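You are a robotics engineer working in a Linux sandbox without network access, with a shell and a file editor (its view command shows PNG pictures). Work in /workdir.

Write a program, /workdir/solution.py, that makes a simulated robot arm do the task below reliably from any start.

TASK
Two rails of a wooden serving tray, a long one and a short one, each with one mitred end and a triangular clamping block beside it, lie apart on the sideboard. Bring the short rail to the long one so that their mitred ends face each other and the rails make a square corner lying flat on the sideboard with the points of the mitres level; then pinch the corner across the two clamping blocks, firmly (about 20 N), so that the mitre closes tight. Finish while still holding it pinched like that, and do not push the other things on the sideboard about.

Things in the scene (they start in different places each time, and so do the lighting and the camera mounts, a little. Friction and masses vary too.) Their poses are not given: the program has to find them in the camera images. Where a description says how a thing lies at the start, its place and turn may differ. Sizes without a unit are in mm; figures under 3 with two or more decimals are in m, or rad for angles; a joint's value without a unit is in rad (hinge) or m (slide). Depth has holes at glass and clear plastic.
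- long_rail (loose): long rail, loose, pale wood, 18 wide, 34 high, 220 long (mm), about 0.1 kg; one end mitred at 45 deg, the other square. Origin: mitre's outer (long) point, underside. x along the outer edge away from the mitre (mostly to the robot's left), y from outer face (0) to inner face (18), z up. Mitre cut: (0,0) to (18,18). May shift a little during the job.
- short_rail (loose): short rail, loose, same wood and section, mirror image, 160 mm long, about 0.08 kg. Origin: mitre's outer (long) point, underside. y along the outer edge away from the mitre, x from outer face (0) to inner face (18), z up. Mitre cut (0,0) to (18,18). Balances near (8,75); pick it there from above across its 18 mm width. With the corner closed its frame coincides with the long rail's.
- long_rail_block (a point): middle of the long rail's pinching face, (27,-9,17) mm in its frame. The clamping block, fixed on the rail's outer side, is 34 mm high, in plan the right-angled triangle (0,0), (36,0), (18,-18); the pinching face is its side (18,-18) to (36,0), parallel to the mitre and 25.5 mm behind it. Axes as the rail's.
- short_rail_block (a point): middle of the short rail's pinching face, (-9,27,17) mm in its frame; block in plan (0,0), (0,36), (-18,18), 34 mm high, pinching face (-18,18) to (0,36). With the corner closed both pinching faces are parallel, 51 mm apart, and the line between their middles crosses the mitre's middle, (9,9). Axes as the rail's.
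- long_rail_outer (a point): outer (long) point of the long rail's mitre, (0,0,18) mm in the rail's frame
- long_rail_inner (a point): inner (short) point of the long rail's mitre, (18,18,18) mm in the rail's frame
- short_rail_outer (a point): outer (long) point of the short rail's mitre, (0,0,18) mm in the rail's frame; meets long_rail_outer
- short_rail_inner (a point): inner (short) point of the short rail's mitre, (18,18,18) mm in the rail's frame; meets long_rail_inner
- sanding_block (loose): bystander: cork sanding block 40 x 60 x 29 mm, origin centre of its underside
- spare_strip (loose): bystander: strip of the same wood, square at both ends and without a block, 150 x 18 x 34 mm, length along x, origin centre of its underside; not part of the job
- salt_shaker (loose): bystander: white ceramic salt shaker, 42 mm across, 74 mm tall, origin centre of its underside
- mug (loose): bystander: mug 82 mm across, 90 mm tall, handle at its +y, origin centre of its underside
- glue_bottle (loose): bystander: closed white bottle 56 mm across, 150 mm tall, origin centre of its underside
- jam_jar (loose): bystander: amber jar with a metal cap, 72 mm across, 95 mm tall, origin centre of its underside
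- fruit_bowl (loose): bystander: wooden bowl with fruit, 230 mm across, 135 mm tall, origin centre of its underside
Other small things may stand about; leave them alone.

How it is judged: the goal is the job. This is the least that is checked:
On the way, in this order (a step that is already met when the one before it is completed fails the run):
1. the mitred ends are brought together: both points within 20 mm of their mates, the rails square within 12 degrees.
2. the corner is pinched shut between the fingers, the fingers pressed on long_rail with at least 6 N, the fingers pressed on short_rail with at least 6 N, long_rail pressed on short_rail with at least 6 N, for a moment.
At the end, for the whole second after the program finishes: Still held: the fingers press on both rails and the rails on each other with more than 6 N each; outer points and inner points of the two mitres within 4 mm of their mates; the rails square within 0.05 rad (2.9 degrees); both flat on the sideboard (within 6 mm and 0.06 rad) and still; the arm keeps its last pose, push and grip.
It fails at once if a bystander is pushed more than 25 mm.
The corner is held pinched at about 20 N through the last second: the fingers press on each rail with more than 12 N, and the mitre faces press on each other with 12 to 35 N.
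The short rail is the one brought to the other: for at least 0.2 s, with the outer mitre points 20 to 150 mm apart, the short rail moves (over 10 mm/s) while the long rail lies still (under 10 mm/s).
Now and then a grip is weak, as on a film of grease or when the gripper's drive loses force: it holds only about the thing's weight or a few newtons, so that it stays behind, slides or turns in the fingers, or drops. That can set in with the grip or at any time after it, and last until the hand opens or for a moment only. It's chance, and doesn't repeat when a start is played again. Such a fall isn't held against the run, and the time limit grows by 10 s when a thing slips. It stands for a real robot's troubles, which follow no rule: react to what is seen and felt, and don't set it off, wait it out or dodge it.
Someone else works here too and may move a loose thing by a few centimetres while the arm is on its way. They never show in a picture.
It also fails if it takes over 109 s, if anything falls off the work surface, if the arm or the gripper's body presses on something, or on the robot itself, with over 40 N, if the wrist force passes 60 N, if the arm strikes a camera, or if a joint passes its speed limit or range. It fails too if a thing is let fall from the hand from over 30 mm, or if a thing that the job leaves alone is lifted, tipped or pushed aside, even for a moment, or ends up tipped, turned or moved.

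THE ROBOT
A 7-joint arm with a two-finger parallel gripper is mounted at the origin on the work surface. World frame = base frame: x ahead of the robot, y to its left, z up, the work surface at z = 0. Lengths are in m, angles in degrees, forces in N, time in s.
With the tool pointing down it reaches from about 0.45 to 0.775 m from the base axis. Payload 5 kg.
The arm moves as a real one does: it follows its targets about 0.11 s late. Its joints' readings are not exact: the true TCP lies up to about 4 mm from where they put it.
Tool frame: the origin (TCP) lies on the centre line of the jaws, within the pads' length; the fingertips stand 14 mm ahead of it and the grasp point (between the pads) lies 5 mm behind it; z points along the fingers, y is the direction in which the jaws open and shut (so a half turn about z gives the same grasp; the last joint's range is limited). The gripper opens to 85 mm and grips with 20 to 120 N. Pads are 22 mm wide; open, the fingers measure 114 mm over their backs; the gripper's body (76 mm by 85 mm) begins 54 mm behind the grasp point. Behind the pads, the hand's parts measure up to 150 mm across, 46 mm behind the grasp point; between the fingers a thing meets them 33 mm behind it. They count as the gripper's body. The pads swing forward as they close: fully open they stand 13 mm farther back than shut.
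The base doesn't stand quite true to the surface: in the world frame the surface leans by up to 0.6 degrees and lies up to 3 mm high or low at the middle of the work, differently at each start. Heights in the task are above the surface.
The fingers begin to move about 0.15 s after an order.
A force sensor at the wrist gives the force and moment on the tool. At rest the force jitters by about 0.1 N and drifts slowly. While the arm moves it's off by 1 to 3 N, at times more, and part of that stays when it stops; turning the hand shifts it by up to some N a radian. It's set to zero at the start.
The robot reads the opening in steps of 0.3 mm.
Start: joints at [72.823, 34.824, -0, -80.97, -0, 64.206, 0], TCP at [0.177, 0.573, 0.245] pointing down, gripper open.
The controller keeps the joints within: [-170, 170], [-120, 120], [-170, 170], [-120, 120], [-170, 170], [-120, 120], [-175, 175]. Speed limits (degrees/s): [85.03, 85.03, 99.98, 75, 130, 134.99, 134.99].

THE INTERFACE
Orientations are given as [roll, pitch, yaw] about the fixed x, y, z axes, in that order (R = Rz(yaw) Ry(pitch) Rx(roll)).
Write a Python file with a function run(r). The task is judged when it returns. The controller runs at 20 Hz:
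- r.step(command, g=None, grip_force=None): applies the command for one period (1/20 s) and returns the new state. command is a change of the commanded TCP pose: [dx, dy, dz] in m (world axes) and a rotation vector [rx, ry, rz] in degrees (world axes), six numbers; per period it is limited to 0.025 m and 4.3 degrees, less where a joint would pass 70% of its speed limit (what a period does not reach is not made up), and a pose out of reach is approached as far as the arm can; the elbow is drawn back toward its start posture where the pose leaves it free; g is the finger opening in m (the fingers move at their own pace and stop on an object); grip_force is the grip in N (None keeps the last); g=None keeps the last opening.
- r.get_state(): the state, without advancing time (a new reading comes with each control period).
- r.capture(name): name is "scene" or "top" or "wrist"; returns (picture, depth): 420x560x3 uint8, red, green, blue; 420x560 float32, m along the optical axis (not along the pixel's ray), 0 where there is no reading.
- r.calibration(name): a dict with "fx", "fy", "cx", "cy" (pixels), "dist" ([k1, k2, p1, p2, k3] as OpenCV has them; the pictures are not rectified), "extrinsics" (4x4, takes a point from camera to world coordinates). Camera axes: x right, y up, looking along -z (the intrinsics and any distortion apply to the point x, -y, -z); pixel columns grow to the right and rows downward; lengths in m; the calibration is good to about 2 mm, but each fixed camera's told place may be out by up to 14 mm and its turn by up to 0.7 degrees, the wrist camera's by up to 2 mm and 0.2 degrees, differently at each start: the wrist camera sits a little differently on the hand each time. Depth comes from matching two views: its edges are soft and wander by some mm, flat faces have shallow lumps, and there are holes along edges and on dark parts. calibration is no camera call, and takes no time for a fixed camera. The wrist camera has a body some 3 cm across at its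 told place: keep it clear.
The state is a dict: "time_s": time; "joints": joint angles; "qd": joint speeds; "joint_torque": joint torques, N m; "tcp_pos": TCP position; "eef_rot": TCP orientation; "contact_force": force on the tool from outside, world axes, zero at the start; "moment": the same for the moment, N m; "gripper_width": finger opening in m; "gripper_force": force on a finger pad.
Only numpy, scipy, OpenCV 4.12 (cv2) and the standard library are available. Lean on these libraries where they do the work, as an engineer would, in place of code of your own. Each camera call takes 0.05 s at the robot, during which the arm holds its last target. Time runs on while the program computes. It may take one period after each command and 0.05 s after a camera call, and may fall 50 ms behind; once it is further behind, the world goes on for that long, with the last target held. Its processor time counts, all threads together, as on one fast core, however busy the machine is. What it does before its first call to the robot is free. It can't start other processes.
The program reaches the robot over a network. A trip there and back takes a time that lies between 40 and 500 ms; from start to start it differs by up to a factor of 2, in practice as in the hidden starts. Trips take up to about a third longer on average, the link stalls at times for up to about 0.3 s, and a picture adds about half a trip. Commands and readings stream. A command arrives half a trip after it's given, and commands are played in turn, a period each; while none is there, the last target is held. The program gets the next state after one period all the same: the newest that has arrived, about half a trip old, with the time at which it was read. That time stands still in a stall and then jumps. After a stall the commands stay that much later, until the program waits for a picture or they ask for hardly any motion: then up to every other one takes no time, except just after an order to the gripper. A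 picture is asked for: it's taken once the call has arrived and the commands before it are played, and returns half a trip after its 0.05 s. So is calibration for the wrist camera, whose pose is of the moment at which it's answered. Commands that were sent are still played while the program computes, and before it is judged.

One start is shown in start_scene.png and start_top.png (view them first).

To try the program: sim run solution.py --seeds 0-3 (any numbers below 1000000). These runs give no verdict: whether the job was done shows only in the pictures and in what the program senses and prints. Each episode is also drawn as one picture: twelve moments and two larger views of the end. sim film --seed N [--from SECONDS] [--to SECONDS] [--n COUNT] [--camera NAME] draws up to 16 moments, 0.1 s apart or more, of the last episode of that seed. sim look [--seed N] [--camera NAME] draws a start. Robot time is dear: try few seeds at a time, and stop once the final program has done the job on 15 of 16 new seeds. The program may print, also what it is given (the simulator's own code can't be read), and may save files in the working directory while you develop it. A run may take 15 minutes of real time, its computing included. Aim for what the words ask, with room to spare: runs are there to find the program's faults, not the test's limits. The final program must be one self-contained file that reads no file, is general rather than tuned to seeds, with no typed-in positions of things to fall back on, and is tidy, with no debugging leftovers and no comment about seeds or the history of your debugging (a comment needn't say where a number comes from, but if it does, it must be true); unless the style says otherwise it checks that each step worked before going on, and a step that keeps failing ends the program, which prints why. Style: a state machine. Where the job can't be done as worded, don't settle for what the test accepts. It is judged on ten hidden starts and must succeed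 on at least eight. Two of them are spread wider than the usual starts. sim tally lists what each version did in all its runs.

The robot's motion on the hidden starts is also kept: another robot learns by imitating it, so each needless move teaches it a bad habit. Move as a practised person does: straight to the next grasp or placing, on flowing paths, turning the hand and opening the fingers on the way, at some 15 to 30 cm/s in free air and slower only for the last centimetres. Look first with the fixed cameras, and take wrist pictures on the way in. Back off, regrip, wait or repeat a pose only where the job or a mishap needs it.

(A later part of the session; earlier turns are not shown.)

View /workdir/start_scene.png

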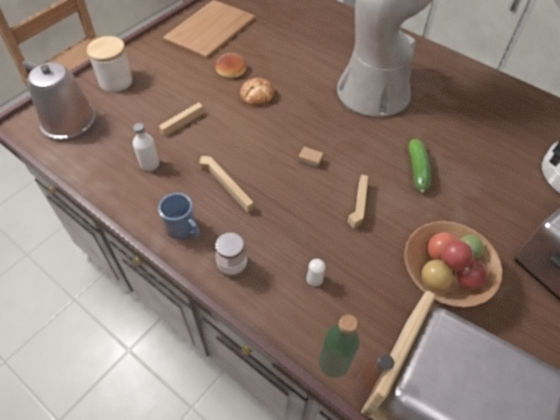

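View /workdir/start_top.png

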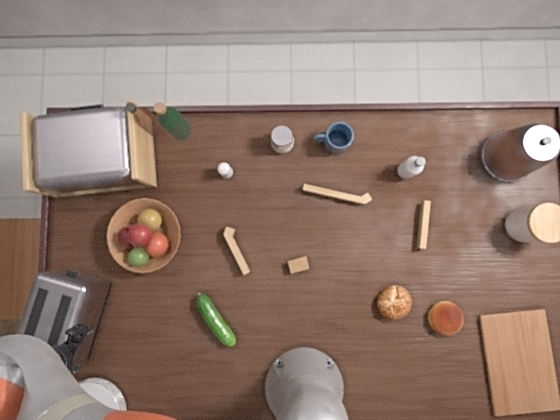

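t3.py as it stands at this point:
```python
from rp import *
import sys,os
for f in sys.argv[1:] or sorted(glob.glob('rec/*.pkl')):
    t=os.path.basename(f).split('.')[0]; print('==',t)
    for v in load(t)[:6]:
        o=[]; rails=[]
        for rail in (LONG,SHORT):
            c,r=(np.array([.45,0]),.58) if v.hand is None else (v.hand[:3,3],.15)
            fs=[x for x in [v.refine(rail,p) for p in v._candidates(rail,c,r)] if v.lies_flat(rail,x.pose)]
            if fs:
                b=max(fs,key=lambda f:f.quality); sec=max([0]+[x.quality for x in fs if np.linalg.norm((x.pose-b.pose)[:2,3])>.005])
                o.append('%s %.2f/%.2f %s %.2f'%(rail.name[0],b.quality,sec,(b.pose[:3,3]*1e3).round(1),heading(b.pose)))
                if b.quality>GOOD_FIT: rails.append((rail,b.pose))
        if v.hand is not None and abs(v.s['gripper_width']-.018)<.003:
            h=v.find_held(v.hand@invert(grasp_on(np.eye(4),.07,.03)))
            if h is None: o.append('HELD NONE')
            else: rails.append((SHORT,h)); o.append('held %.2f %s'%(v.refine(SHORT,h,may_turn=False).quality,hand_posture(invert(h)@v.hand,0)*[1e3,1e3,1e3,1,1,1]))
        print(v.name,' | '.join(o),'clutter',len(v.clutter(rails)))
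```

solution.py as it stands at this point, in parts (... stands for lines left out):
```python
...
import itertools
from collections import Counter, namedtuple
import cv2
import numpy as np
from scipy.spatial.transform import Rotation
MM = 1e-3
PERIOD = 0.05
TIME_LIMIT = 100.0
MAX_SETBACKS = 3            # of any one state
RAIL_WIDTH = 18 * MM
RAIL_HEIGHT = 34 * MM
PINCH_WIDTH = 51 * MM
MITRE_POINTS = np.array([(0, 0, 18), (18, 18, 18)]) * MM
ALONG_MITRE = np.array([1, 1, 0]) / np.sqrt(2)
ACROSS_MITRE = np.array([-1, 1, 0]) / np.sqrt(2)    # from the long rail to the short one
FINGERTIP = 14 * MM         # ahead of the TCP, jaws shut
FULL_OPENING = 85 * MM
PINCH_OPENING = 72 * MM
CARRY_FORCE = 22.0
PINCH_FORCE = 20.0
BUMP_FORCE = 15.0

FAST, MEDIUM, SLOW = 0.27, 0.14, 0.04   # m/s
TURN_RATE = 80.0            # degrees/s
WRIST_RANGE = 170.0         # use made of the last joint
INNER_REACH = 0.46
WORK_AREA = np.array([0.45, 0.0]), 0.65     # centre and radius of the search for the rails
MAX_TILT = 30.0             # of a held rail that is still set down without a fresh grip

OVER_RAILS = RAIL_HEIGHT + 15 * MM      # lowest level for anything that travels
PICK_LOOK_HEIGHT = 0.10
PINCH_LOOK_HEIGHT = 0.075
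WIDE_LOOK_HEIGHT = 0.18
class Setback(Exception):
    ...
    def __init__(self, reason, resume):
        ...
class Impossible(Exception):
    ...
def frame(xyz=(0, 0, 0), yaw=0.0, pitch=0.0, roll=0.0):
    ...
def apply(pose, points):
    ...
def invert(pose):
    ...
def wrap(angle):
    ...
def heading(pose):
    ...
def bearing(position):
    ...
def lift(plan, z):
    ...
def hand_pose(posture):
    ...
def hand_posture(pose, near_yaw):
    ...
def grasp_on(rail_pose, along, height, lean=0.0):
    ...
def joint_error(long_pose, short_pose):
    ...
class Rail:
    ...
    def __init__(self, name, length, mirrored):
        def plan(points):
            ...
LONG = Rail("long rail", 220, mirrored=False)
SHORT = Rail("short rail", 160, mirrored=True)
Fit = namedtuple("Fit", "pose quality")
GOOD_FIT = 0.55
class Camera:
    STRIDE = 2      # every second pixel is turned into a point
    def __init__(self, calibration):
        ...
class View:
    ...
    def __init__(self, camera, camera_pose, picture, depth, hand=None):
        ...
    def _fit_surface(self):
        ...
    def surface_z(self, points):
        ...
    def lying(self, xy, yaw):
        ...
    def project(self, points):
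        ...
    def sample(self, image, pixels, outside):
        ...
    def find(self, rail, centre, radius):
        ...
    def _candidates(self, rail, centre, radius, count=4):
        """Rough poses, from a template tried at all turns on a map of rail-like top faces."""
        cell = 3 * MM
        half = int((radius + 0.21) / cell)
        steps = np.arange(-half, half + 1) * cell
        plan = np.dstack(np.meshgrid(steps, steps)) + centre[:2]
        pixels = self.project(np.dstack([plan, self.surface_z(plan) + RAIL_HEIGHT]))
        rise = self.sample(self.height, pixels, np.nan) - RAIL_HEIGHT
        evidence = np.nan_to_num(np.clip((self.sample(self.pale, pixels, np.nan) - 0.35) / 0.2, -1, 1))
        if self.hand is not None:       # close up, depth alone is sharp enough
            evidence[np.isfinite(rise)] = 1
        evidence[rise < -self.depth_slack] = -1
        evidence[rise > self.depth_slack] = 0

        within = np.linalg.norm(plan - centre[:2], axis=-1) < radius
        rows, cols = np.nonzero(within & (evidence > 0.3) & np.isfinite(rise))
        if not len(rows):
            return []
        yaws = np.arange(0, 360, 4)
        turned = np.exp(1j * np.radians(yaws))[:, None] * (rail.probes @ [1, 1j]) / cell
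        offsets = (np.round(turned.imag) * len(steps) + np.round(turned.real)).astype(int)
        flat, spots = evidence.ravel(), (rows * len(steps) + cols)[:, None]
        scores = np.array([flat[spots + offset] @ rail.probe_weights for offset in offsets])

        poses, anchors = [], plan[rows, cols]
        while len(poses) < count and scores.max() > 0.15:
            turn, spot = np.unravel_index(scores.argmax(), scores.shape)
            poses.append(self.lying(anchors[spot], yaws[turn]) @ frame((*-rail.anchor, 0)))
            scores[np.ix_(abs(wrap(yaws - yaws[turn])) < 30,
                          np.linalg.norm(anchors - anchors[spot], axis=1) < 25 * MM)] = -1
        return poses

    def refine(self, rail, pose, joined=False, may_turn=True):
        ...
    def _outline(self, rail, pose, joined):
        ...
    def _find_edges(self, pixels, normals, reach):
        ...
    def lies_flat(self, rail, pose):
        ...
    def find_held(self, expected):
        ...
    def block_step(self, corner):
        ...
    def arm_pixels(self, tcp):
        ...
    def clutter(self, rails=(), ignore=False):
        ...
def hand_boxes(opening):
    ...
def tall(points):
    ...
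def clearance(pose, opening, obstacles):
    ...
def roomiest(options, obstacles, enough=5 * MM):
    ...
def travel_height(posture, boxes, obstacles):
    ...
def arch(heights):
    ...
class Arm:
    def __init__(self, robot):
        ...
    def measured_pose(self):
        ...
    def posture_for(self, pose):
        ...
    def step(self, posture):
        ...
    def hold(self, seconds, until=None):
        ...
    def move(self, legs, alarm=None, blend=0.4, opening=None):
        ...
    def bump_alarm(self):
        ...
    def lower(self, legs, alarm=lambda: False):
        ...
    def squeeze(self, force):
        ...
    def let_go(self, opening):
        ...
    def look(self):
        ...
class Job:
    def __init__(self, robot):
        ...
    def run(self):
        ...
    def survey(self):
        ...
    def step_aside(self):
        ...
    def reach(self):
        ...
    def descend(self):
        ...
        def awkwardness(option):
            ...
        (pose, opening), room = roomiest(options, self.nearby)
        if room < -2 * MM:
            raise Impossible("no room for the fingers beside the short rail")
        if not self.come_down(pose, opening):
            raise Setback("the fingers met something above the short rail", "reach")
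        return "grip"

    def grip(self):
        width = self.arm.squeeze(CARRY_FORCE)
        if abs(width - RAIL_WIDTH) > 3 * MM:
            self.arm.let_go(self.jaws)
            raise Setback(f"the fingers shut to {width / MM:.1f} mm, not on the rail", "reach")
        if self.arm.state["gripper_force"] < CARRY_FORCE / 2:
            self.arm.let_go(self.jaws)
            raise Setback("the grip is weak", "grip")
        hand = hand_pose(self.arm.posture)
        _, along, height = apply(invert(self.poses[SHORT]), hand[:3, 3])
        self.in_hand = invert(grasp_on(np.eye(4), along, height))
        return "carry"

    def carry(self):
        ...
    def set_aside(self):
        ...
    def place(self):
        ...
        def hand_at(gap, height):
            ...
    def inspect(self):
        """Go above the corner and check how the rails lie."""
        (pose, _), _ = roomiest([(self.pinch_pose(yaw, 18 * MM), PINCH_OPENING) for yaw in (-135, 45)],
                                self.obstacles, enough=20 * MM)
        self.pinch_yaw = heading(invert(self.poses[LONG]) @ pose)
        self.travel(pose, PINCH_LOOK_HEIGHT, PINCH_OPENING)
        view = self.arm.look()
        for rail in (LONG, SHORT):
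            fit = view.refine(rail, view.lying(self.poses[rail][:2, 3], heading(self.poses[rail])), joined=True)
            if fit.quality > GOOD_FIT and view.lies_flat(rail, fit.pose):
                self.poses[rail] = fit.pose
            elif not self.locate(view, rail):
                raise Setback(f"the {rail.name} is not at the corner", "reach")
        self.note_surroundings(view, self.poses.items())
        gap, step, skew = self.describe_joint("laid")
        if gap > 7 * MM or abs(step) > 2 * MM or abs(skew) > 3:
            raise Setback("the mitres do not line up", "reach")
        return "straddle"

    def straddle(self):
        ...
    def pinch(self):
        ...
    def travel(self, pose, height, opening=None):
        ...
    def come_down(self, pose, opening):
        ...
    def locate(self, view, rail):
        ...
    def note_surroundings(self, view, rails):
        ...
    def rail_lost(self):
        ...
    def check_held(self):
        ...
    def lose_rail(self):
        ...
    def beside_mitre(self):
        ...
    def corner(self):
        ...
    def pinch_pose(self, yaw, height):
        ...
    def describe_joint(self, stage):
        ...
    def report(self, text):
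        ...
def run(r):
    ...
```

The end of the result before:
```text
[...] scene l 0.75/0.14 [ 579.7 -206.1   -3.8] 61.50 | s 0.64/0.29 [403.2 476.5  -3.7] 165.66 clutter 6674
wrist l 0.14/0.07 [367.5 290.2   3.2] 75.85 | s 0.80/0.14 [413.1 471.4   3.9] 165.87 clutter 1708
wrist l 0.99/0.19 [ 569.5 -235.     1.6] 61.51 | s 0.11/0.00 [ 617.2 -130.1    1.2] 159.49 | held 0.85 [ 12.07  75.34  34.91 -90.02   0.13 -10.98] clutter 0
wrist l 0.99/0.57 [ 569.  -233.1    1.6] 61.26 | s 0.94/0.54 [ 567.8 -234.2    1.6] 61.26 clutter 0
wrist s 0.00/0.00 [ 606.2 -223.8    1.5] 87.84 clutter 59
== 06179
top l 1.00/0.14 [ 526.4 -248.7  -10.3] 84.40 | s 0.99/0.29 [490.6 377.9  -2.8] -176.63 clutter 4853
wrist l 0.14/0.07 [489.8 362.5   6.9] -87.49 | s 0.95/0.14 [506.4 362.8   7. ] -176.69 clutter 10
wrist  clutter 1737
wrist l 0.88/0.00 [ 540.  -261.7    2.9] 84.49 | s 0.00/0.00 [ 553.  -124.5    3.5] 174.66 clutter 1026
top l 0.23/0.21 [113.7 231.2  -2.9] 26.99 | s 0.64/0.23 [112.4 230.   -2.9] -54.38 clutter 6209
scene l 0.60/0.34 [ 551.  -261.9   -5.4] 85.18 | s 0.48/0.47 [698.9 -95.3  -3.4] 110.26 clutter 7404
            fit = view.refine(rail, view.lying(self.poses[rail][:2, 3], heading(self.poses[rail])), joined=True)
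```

```bash
cd /workdir; python3 - <<'E'
s=open('solution.py').read()
def rep(a,b):
    global s
    assert s.count(a)==1,(s.count(a),a); s=s.replace(a,b)
rep("""        within = np.linalg.norm(plan - centre[:2], axis=-1) < radius
""","""        from_base = np.linalg.norm(plan, axis=-1)
        within = ((np.linalg.norm(plan - centre[:2], axis=-1) < radius)
                  & (from_base > RAIL_RING[0]) & (from_base < RAIL_RING[1]))
""")
rep("INNER_REACH = 0.46\n","INNER_REACH = 0.46          # paths stay this far from the base axis\nRAIL_RING = 0.33, 0.88      # a rail's end lies this far from the base axis, or it is out of reach\n")
rep("""            fit = view.refine(rail, view.lying(self.poses[rail][:2, 3], heading(self.poses[rail])), joined=True)
""","""            expected = view.lying(self.poses[rail][:2, 3], heading(self.poses[rail]))
            fit = view.refine(rail, expected, joined=True)
""")
rep("""    def grip(self):
""","""    def grip(self):
        \"\"\"Shut the fingers, and check that they hold the rail firmly.\"\"\"
""")
open('solution.py','w').write(s)
E
python3 t3.py 06179 06955| cut -c1-150 | grep -v wrist; sed -n 335,600p solution.py; sim run solution.py --seeds 100-107
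```

```text
== 06179
top l 1.00/0.14 [ 526.4 -248.7  -10.3] 84.40 | s 0.99/0.29 [490.6 377.9  -2.8] -176.63 clutter 4853
top l 0.52/0.21 [534.8 -75.   -8.2] -102.97 | s 0.27/0.23 [545.4 -34.9  -7.8] 175.38 clutter 6373
scene l 0.60/0.34 [ 551.  -261.9   -5.4] 85.18 | s 0.48/0.47 [698.9 -95.3  -3.4] 110.26 clutter 7404
== 06955
top l 0.96/0.14 [ 559.6 -199.2    8.3] 49.07 | s 1.00/0.35 [389.  461.5   5.8] 158.95 clutter 4663
        return local[keep], normals[keep], upper[keep], rail.on_block[keep]

    def _find_edges(self, pixels, normals, reach):
        """Offset along each normal to the outermost clear step from pale to dark."""
        offsets = np.arange(-np.ceil(reach) - 1.5, np.ceil(reach) + 1.6, 0.5)
        profile = self.sample(self.pale, pixels[:, None] + offsets[:, None] * normals[:, None], np.nan)
        fall = np.nan_to_num(profile[:, :-4] - profile[:, 4:])
        before, middle, after = fall[:, :-2], fall[:, 1:-1], fall[:, 2:]
        strong = np.maximum(0.4 * middle.max(axis=1, keepdims=True), 0.15)
        peaks = (middle >= before) & (middle > after) & (middle > strong)
        last = (np.arange(len(pixels)), peaks.shape[1] - 1 - peaks[:, ::-1].argmax(axis=1))
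        bend = np.minimum(before[last] - 2 * middle[last] + after[last], -1e-6)
        found = peaks.any(axis=1)
        return np.where(found, offsets[3:-3][last[1]] + 0.25 * (before[last] - after[last]) / bend, 0), found

    def lies_flat(self, rail, pose):
        pixels = self.project(apply(pose, lift(rail.spine, RAIL_HEIGHT)))
        rise = self.sample(self.height, pixels, np.nan) - RAIL_HEIGHT
        rise = rise[(self.sample(self.fingers, pixels, 1) == 0) & (rise < 25 * MM)]
        limit = self.depth_slack if self.hand is None else 3 * MM
        return len(rise) > 0 and np.percentile(abs(rise), 75) < limit

    def find_held(self, expected):
        """The pose of the short rail between the pads, where it may have slid or tilted."""
        points = self.in_hand[self.valid]
        x, y, z = points.T
        top = points[(abs(y) < 5 * MM) & (x > -25 * MM) & (x < 30 * MM) & (abs(z) < 30 * MM)]
        for slack in (3 * MM, 1 * MM, 0.5 * MM):
            if len(top) < 100:
                return None
            plane = np.linalg.lstsq(lift(top[:, :2], 1), top[:, 2], rcond=None)[0]
            top = top[abs(lift(top[:, :2], 1) @ plane - top[:, 2]) < slack]
        pitch, roll = np.degrees(np.arctan(plane[:2])) * (-1, 1)
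        roll *= abs(roll) > 2           # less than this is noise: the pads lie flat on the rail
        top_face = self.hand @ frame((0, 0, plane[2]), 0, pitch, roll)
        along = apply(invert(expected), self.hand[:3, 3])[1]
        for slide in np.array([0, 8, -8, 16, -16, 24, -24]) * MM:
            pose = top_face @ invert(grasp_on(np.eye(4), along + slide, RAIL_HEIGHT))
            fit = self.refine(SHORT, pose, may_turn=False)
            if fit.quality > GOOD_FIT:
                return fit.pose
        return None

    def block_step(self, corner):
        """Largest step between the pinched blocks, along the mitre or in height; None if unseen."""
        local = apply(invert(corner), self.points[self.valid])
        along, across, z = local @ ALONG_MITRE, local @ ACROSS_MITRE, local[:, 2]
        front = (abs(along) < 8 * MM) & (abs(z - RAIL_HEIGHT / 2) < 8 * MM)
        top = (abs(along - 14 * MM) < 6 * MM) & (abs(z - RAIL_HEIGHT) < 8 * MM)
        blocks = [abs(across - side * PINCH_WIDTH / 4) < 6 * MM for side in (-1, 1)]
        if min((face & block).sum() for face in (front, top) for block in blocks) < 20:
            return None
        fronts = [np.median(along[front & block]) for block in blocks]
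        tops = [np.median(z[top & block]) for block in blocks]
        return max(np.ptp(fronts), np.ptp([*tops, RAIL_HEIGHT]))

    def arm_pixels(self, tcp):
        """Where a fixed camera sees the arm, raised with its hand at `tcp`."""
        plan, direction = self.points[..., :2], tcp[:2] / np.linalg.norm(tcp[:2])
        over_arm = (abs(plan @ (-direction[1], direction[0])) < 0.15) & (self.height > tcp[2] - 30 * MM)
        return over_arm | (np.linalg.norm(plan, axis=-1) < 0.2)

    def clutter(self, rails=(), ignore=False):
        """Points (x, y, height) on what stands about, but for the (rail, pose) pairs and `ignore`."""
        skip = np.zeros_like(self.fingers) | ignore
        for rail, pose in rails:
            for z in np.linspace(0, RAIL_HEIGHT, 5):
                outline = self.project(apply(pose, lift(rail.corners, z))) / self.camera.STRIDE
                cv2.fillPoly(skip, [np.round(outline).astype(np.int32)], 1)
        fringe = 7 if self.hand is None else 23     # soft depth edges leave false points
        skip = cv2.dilate(skip, np.ones((fringe, fringe), np.uint8))
        skip |= cv2.dilate(self.fingers, np.ones((15, 15), np.uint8))
        smooth = cv2.medianBlur(np.nan_to_num(self.height), 3)
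        keep = (skip == 0) & (self.height > self.depth_slack) & (abs(self.height - smooth) < 5 * MM)
        points = lift(self.points[keep][:, :2], self.height[keep])

        # Keep the highest point in each small cell.
        points = points[np.argsort(-points[:, 2])]
        cells = np.round(points[:, :2] / max(2 * MM, 2 * self.pixel_size)) @ [1, 1e4]
        return points[np.unique(cells, return_index=True)[1]]


# ---------------------------------------------------------------- keeping clear

def hand_boxes(opening):
    """The hand as boxes in the tool frame: x centre, half sizes in x and y, z of the underside."""
    jaw = opening / 2 / MM
    links = np.interp([46, 57, 68], [39, 82], [jaw + 33, max(jaw + 33, 69)])
    return np.array([
        (0, 12, jaw + 15, 14),      # fingers
        (0, 14, jaw + 22, -24),
        (0, 14, links[0], -33),     # knuckles and links, widening upward
        (0, 20, links[1], -46),
        (0, 20, links[2], -57),
        (0, 20, 75, -68),
        (0, 38, 43, -58),           # body
        (68, 20, 24, -108),         # camera
        (0, 70, 70, -150),          # the arm's wrist
    ]) * MM


def tall(points):
    return points[points[:, 2] > RAIL_HEIGHT + 5 * MM]


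def clearance(pose, opening, obstacles):
    """Room round the hand at a pose and on its way there along its own axis."""
    if not len(obstacles):
        return np.inf
    x, y, z = apply(invert(pose), obstacles).T
    return min(np.maximum.reduce([abs(x - cx) - hx, abs(y) - hy, z - under]).min()
               for cx, hx, hy, under in hand_boxes(opening))


def roomiest(options, obstacles, enough=5 * MM):
    """The first (pose, opening) with enough room, or else the one with most; and its room."""
    best, most = None, -np.inf
    for option in options:
        room = clearance(*option, obstacles)
        if room > most + 0.3 * MM:
            best, most = option, room
        if room >= enough:
            break
    return best, most


def travel_height(posture, boxes, obstacles):
    """The lowest TCP height at which the boxes pass well clear of the rails and obstacles."""
    beside, above = 25 * MM, 18 * MM
    x, y, _ = apply(invert(frame(posture[:3], posture[3])), obstacles).T
    height = OVER_RAILS + boxes[:, 3].max()
    for cx, hx, hy, under in boxes:
        below = (abs(x - cx) < hx + beside) & (abs(y) < hy + beside)
        if below.any():
            height = max(height, obstacles[below, 2].max() + above + under)
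    return height


def arch(heights):
    """The lowest concave curve over equally spaced heights."""
    hull = []
    for i, z in enumerate(heights):
        while len(hull) > 1 and ((hull[-1][1] - hull[-2][1]) * (i - hull[-2][0])
                                 <= (z - hull[-2][1]) * (hull[-1][0] - hull[-2][0])):
            hull.pop()
        hull.append((i, z))
    return np.interp(np.arange(len(heights)), *zip(*hull))


# ---------------------------------------------------------------- the arm

class Arm:
    def __init__(self, robot):
        self.robot = robot
        self.state = robot.get_state()
        self.posture = hand_posture(self.measured_pose(), bearing(self.state["tcp_pos"]))
        self.opening, self.grip_force = None, None
        self.camera = Camera(robot.calibration("wrist"))
        self.mount = invert(self.measured_pose()) @ self.camera.pose

    def measured_pose(self):
        roll, pitch, yaw = self.state["eef_rot"]
        return frame(self.state["tcp_pos"], yaw, pitch, roll)

    def posture_for(self, pose):
        """The posture for a pose, turning the short way unless the last joint forbids it."""
        posture = hand_posture(pose, self.posture[3])
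        wrist = bearing(posture) - posture[3]
        # With the joint already near that end of its range, a slight twist beats a whole turn.
        at_limit = abs(wrist - (bearing(self.posture) - self.posture[3])) < 30
        if abs(wrist) > (190 if at_limit else 180):
            wrist = wrap(wrist)
        posture[3] = bearing(posture) - np.clip(wrist, -WRIST_RANGE, WRIST_RANGE)
        return posture

    def step(self, posture):
        turn = hand_pose(posture)[:3, :3] @ hand_pose(self.posture)[:3, :3].T
        command = [*(posture[:3] - self.posture[:3]), *Rotation.from_matrix(turn).as_rotvec(degrees=True)]
        self.state = self.robot.step(command, self.opening, self.grip_force)
        self.posture = posture

    def hold(self, seconds, until=None):
        for _ in range(round(seconds / PERIOD)):
            self.step(self.posture)
            if until and until():
                return True
        return False

    def move(self, legs, alarm=None, blend=0.4, opening=None):
        """Flow through (posture, speed) legs, going to `opening` once the first is done.

        Brakes and returns False if `alarm()` goes off.
        """
        postures, times = [self.posture], [0.0]
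        for posture, speed in legs:
            change = posture - postures[-1]
            wrist_turn = change[3] - (bearing(posture) - bearing(postures[-1]))
            turn = max(np.linalg.norm(change[3:]), abs(wrist_turn))
            times.append(times[-1] + max(np.linalg.norm(change[:3]) / speed, turn / TURN_RATE, 1e-6))
            postures.append(posture)
        ticks = np.linspace(0, times[-1], int(times[-1] / PERIOD) + 2)
        window = np.hanning(round(blend / PERIOD) + 1)[1:-1]
        changes = np.column_stack([np.convolve(np.diff(np.interp(ticks, times, axis)), window)
                                   for axis in np.transpose(postures)]) / window.sum()
        for tick, change in enumerate(changes):
            if opening is not None and tick * PERIOD >= times[1]:
                self.opening = opening
            self.step(self.posture + change)
            if alarm and alarm():
                for share in (0.6, 0.25):
                    self.step(self.posture + share * change)
                return False
        return True

    def bump_alarm(self):
        rest = self.state["contact_force"][2]
        return lambda: self.state["contact_force"][2] - rest > BUMP_FORCE

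    def lower(self, legs, alarm=lambda: False):
        """Move down to the work, and back up at once on meeting something or on `alarm()`."""
        start, bump = self.posture, self.bump_alarm()
        if self.move(legs, lambda: bump() or alarm(), blend=0.3):
            return True
        self.move([(np.r_[self.posture[:2], start[2], self.posture[3:]], MEDIUM)], blend=0.2)
        return False

    def squeeze(self, force):
        """Shut the fingers; returns the opening at which they come to rest."""
        self.opening, self.grip_force = 0.0, force
        self.hold(2.0, lambda: self.state["gripper_force"] > 1 or self.state["gripper_width"] < 5 * MM)
        self.hold(0.4, lambda: self.state["gripper_force"] > 0.8 * force)
        self.hold(PERIOD)
        return self.state["gripper_width"]

    def let_go(self, opening):
        held = self.state["gripper_width"]
        self.opening = opening
        self.hold(1.5, lambda: self.state["gripper_width"] > min(held + 2 * MM, opening - 2 * MM))

    def look(self):
        """A wrist picture, taken at rest."""
        self.hold(3 * PERIOD)
        picture, depth = self.robot.capture("wrist")
        self.state = self.robot.get_state()
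        hand = self.measured_pose()
        posture = hand_posture(hand, self.posture[3])
        if np.any(abs(posture - self.posture) > [MM, MM, MM, 0.3, 0.3, 0.3]):
            self.posture = posture      # the controller has cut a command short
        return View(self.camera, hand @ self.mount, picture, depth, hand)


# ---------------------------------------------------------------- the job

class Job:
    def __init__(self, robot):
        self.robot = robot
        self.arm = Arm(robot)
        self.home = self.arm.measured_pose()
        self.poses = {}             # latest pose of each rail
        self.obstacles = None       # points (x, y, height) on tall things
        self.nearby = None          # points (x, y, z) on all that the wrist camera last saw
        self.level = 0.0            # z of the sideboard under the hand
        self.in_hand = None         # pose of the short rail in the tool frame
        self.jaws = None            # opening with which the fingers last came down
        self.pinch_yaw = None       # of the hand, in the corner's frame

seed 100: ran (15.69 s, 0.25 s of it while the program computed)
  peaks (forces smoothed over 0.04 s; joint_speed as a share of its limit): {'wrist_N': 5.58, 'joint_speed': 0.53}
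  printed:
      3.6 s  short rail seen 17 mm from where expected
     12.0 s  laid: gap 1.4 mm, step -0.2 mm, -0.0 degrees off square
     14.1 s  pinching with 21.8 N at 50.5 mm
     14.2 s  done: holding the corner, its blocks level within 0.6 mm
seed 101: ran (15.6 s, 0.26 s of it while the program computed)
  peaks (forces smoothed over 0.04 s; joint_speed as a share of its limit): {'wrist_N': 7.36, 'joint_speed': 0.52}
  printed:
      3.8 s  short rail seen 3 mm from where expected
     12.0 s  laid: gap 1.4 mm, step 0.4 mm, 0.3 degrees off square
     14.0 s  pinching with 20.8 N at 50.5 mm
     14.1 s  done: holding the corner, its blocks level within 0.3 mm
seed 102: ran (14.72 s, 0.31 s of it while the program computed)
  peaks (forces smoothed over 0.04 s; joint_speed as a share of its limit): {'wrist_N': 6.84, 'joint_speed': 0.51}; upsets: ['long_rail was moved 26 mm at 6.4 s']
  printed:
      3.1 s  short rail seen 17 mm from where expected
     11.0 s  laid: gap 1.6 mm, step -0.4 mm, 0.0 degrees off square
     13.2 s  pinching with 20.8 N at 50.5 mm
     13.3 s  done: holding the corner, its blocks level within 0.5 mm
seed 103: ran (15.9 s, 0.29 s of it while the program computed)
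  peaks (forces smoothed over 0.04 s; joint_speed as a share of its limit): {'wrist_N': 6.34, 'joint_speed': 0.49}; upsets: ['long_rail was moved 18 mm at 7.7 s']
  printed:
      3.5 s  short rail seen 25 mm from where expected
     12.1 s  laid: gap 1.3 mm, step 0.3 mm, 0.2 degrees off square
     14.2 s  pinching with 21.3 N at 50.5 mm
     14.3 s  done: holding the corner, its blocks level within 0.3 mm
seed 104: ran (14.33 s, 0.21 s of it while the program computed)
  peaks (forces smoothed over 0.04 s; joint_speed as a share of its limit): {'wrist_N': 6.11, 'joint_speed': 0.53}
  printed:
      3.4 s  short rail seen 18 mm from where expected
     10.7 s  laid: gap 1.3 mm, step -0.1 mm, -0.0 degrees off square
     12.7 s  pinching with 21.2 N at 50.5 mm
     12.8 s  done: holding the corner, its blocks level within 0.0 mm
seed 105: ran (14.31 s, 0.27 s of it while the program computed)
  peaks (forces smoothed over 0.04 s; joint_speed as a share of its limit): {'wrist_N': 7.85, 'joint_speed': 0.52}; upsets: ['long_rail was moved 29 mm at 6.6 s']
  printed:
      3.3 s  short rail seen 27 mm from where expected
     10.4 s  laid: gap 1.5 mm, step 0.1 mm, 0.2 degrees off square
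     12.8 s  pinching with 19.9 N at 50.5 mm
     12.8 s  done: holding the corner, its blocks level within 0.6 mm
seed 106: ran (14.52 s, 0.23 s of it while the program computed)
  peaks (forces smoothed over 0.04 s; joint_speed as a share of its limit): {'wrist_N': 5.52, 'joint_speed': 0.54}
  printed:
      3.2 s  short rail seen 5 mm from where expected
     11.0 s  laid: gap 1.3 mm, step 0.0 mm, 0.0 degrees off square
     13.0 s  pinching with 21.6 N at 50.5 mm
     13.1 s  done: holding the corner, its blocks level within 0.5 mm
seed 107: ran (15.87 s, 0.23 s of it while the program computed)
  peaks (forces smoothed over 0.04 s; joint_speed as a share of its limit): {'wrist_N': 5.72, 'joint_speed': 0.52}
  printed:
      4.0 s  short rail seen 12 mm from where expected
     12.0 s  laid: gap 1.3 mm, step 0.4 mm, 0.3 degrees off square
     14.2 s  pinching with 20.7 N at 50.5 mm
     14.3 s  done: holding the corner, its blocks level within 0.5 mm
seed 100 drawn, picture: /workdir/pics/film_41_100.png
seed 101 drawn, picture: /workdir/pics/film_41_101.png
seed 102 drawn, picture: /workdir/pics/film_41_102.png
seed 103 drawn, picture: /workdir/pics/film_41_103.png
seed 104 drawn, picture: /workdir/pics/film_41_104.png
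seed 105 drawn, picture: /workdir/pics/film_41_105.png
seed 106 drawn, picture: /workdir/pics/film_41_106.png
seed 107 drawn, picture: /workdir/pics/film_41_107.png
8 run
```

```bash
cd /workdir; sim run solution.py --seeds 108-115; sim tally solution.py; python3 - <<'E'
import cv2,glob,numpy as np
ims=[cv2.resize(cv2.imread(glob.glob('pics/film_*_%d.png'%s)[0])[675:],None,fx=.4,fy=.4,interpolation=cv2.INTER_AREA) for s in range(100,116)]
cv2.imwrite('v.png',np.vstack([np.hstack(ims[i:i+4]) for i in range(0,16,4)]))
E
```

View /workdir/v.png

```text
seed 108: ran (19.56 s, 0.33 s of it while the program computed)
  peaks (forces smoothed over 0.04 s; joint_speed as a share of its limit): {'wrist_N': 5.34, 'joint_speed': 0.52}; upsets: ['long_rail was moved 27 mm at 11.0 s']
  printed:
      3.7 s  short rail seen 7 mm from where expected
      6.3 s  carry: the short rail has slipped out
      7.6 s  short rail seen 4 mm from where expected
     15.7 s  laid: gap 1.2 mm, step 0.0 mm, 0.1 degrees off square
     17.9 s  pinching with 22.0 N at 50.5 mm
     18.0 s  done: holding the corner, its blocks level within 0.4 mm
seed 109: ran (17.19 s, 0.24 s of it while the program computed)
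  peaks (forces smoothed over 0.04 s; joint_speed as a share of its limit): {'wrist_N': 5.79, 'joint_speed': 0.55}
  printed:
      3.8 s  short rail seen 21 mm from where expected
     13.4 s  laid: gap 1.5 mm, step -0.6 mm, 0.1 degrees off square
     15.5 s  pinching with 21.2 N at 50.5 mm
     15.6 s  done: holding the corner, its blocks level within 1.3 mm
seed 110: ran (16.31 s, 0.24 s of it while the program computed)
  peaks (forces smoothed over 0.04 s; joint_speed as a share of its limit): {'wrist_N': 6.53, 'joint_speed': 0.53}
  printed:
      4.1 s  short rail seen 27 mm from where expected
     12.6 s  laid: gap 1.3 mm, step 0.4 mm, 0.3 degrees off square
     14.7 s  pinching with 20.9 N at 50.5 mm
     14.8 s  done: holding the corner, its blocks level within 0.6 mm
seed 111: ran (17.02 s, 0.27 s of it while the program computed)
  peaks (forces smoothed over 0.04 s; joint_speed as a share of its limit): {'wrist_N': 6.52, 'joint_speed': 0.53}
  printed:
      4.2 s  short rail seen 17 mm from where expected
     13.0 s  laid: gap 1.6 mm, step 0.3 mm, 0.3 degrees off square
     15.3 s  pinching with 20.9 N at 50.5 mm
     15.4 s  done: holding the corner, its blocks level within 0.6 mm
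seed 112: ran (14.01 s, 0.17 s of it while the program computed)
  peaks (forces smoothed over 0.04 s; joint_speed as a share of its limit): {'wrist_N': 8.23, 'joint_speed': 0.5}
  printed:
      3.1 s  short rail seen 18 mm from where expected
     10.3 s  laid: gap 1.2 mm, step -0.1 mm, 0.2 degrees off square
     12.4 s  pinching with 19.9 N at 50.5 mm
     12.5 s  done: holding the corner, its blocks level within 0.6 mm
seed 113: ran (15.73 s, 0.25 s of it while the program computed)
  peaks (forces smoothed over 0.04 s; joint_speed as a share of its limit): {'wrist_N': 6.64, 'joint_speed': 0.5}
  printed:
      3.9 s  short rail seen 15 mm from where expected
     11.9 s  laid: gap 1.4 mm, step -0.2 mm, 0.2 degrees off square
     14.1 s  pinching with 21.2 N at 50.5 mm
     14.2 s  done: holding the corner, its blocks level within 0.7 mm
seed 114: ran (16.03 s, 0.25 s of it while the program computed)
  peaks (forces smoothed over 0.04 s; joint_speed as a share of its limit): {'wrist_N': 5.22, 'joint_speed': 0.5}
  printed:
      3.8 s  short rail seen 17 mm from where expected
     12.2 s  laid: gap 1.4 mm, step 0.4 mm, 0.1 degrees off square
     14.4 s  pinching with 21.5 N at 50.5 mm
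     14.5 s  done: holding the corner, its blocks level within 0.5 mm
seed 115: ran (13.71 s, 0.28 s of it while the program computed)
  peaks (forces smoothed over 0.04 s; joint_speed as a share of its limit): {'wrist_N': 5.25, 'joint_speed': 0.54}
  printed:
      3.4 s  short rail seen 6 mm from where expected
     10.3 s  laid: gap 1.2 mm, step 0.6 mm, 0.0 degrees off square
     12.2 s  pinching with 21.7 N at 50.5 mm
     12.2 s  done: holding the corner, its blocks level within 0.3 mm
seed 108 drawn, picture: /workdir/pics/film_49_108.png
seed 109 drawn, picture: /workdir/pics/film_49_109.png
seed 110 drawn, picture: /workdir/pics/film_49_110.png
seed 111 drawn, picture: /workdir/pics/film_49_111.png
seed 112 drawn, picture: /workdir/pics/film_49_112.png
seed 113 drawn, picture: /workdir/pics/film_49_113.png
seed 114 drawn, picture: /workdir/pics/film_49_114.png
seed 115 drawn, picture: /workdir/pics/film_49_115.png
8 run
version 1, probe0.py: 1 runs, on seeds 0; peak wrist force 0 N, highest fall 0 mm, largest shift of a thing to be left alone 0 mm
version 2, probe0.py: 7 runs, on seeds 1-7; peak wrist force 0 N, highest fall 0 mm, largest shift of a thing to be left alone 0 mm
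version 3, probe1.py: 1 runs, on seeds 0; peak wrist force 2 N, highest fall 0 mm, largest shift of a thing to be left alone 0 mm
version 4, dev.py: 2 runs, on seeds 0-1; peak wrist force 6 N, highest fall 0 mm, largest shift of a thing to be left alone 0 mm
version 5, dev.py: 4 runs, on seeds 1-4; peak wrist force 7 N, highest fall 0 mm, largest shift of a thing to be left alone 0 mm
version 6, dev.py: 8 runs, on seeds 2-9; peak wrist force 8 N, highest fall 0 mm, largest shift of a thing to be left alone 0 mm
version 7, inj.py: 6 runs, on seeds 10-15; peak wrist force 7 N, highest fall 32 mm, largest shift of a thing to be left alone 0 mm
version 8, inj_a.py: 1 runs, on seeds 16; peak wrist force 4 N, highest fall 30 mm, largest shift of a thing to be left alone 0 mm
version 9, inj_b.py: 1 runs, on seeds 17; peak wrist force 8 N, highest fall 15 mm, largest shift of a thing to be left alone 0 mm
version 10, inj_c.py: 1 runs, on seeds 12; peak wrist force 6 N, highest fall 0 mm, largest shift of a thing to be left alone 0 mm
version 11, inj_d.py: 1 runs, on seeds 11; peak wrist force 7 N, highest fall 0 mm, largest shift of a thing to be left alone 0 mm
version 12, solution.py as it stands: 16 runs, on seeds 100-115; peak wrist force 8 N, highest fall 0 mm, largest shift of a thing to be left alone 0 mm
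```

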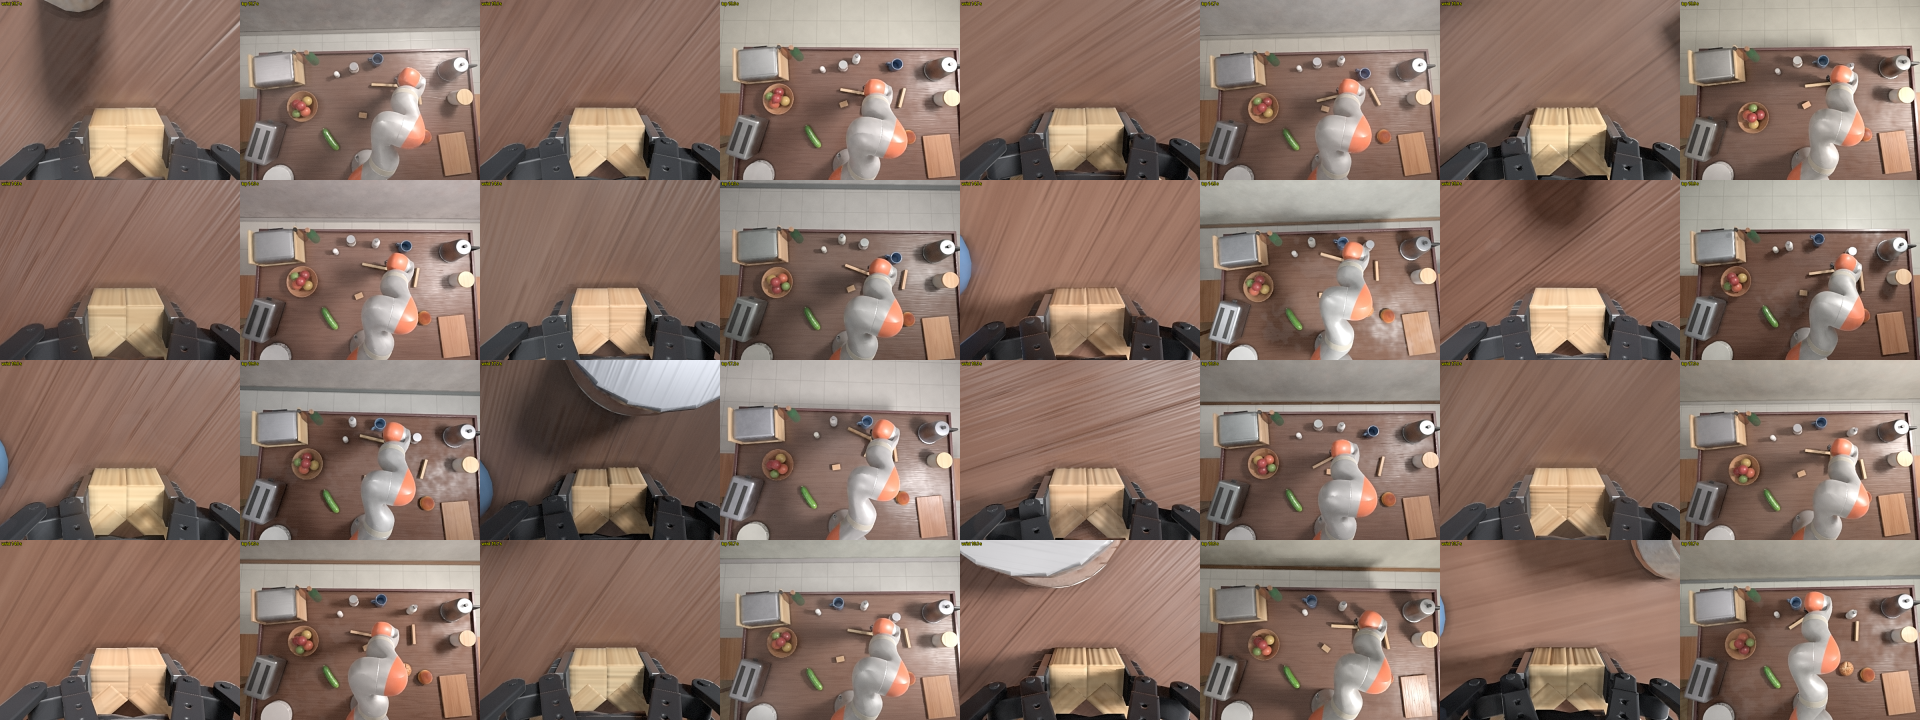

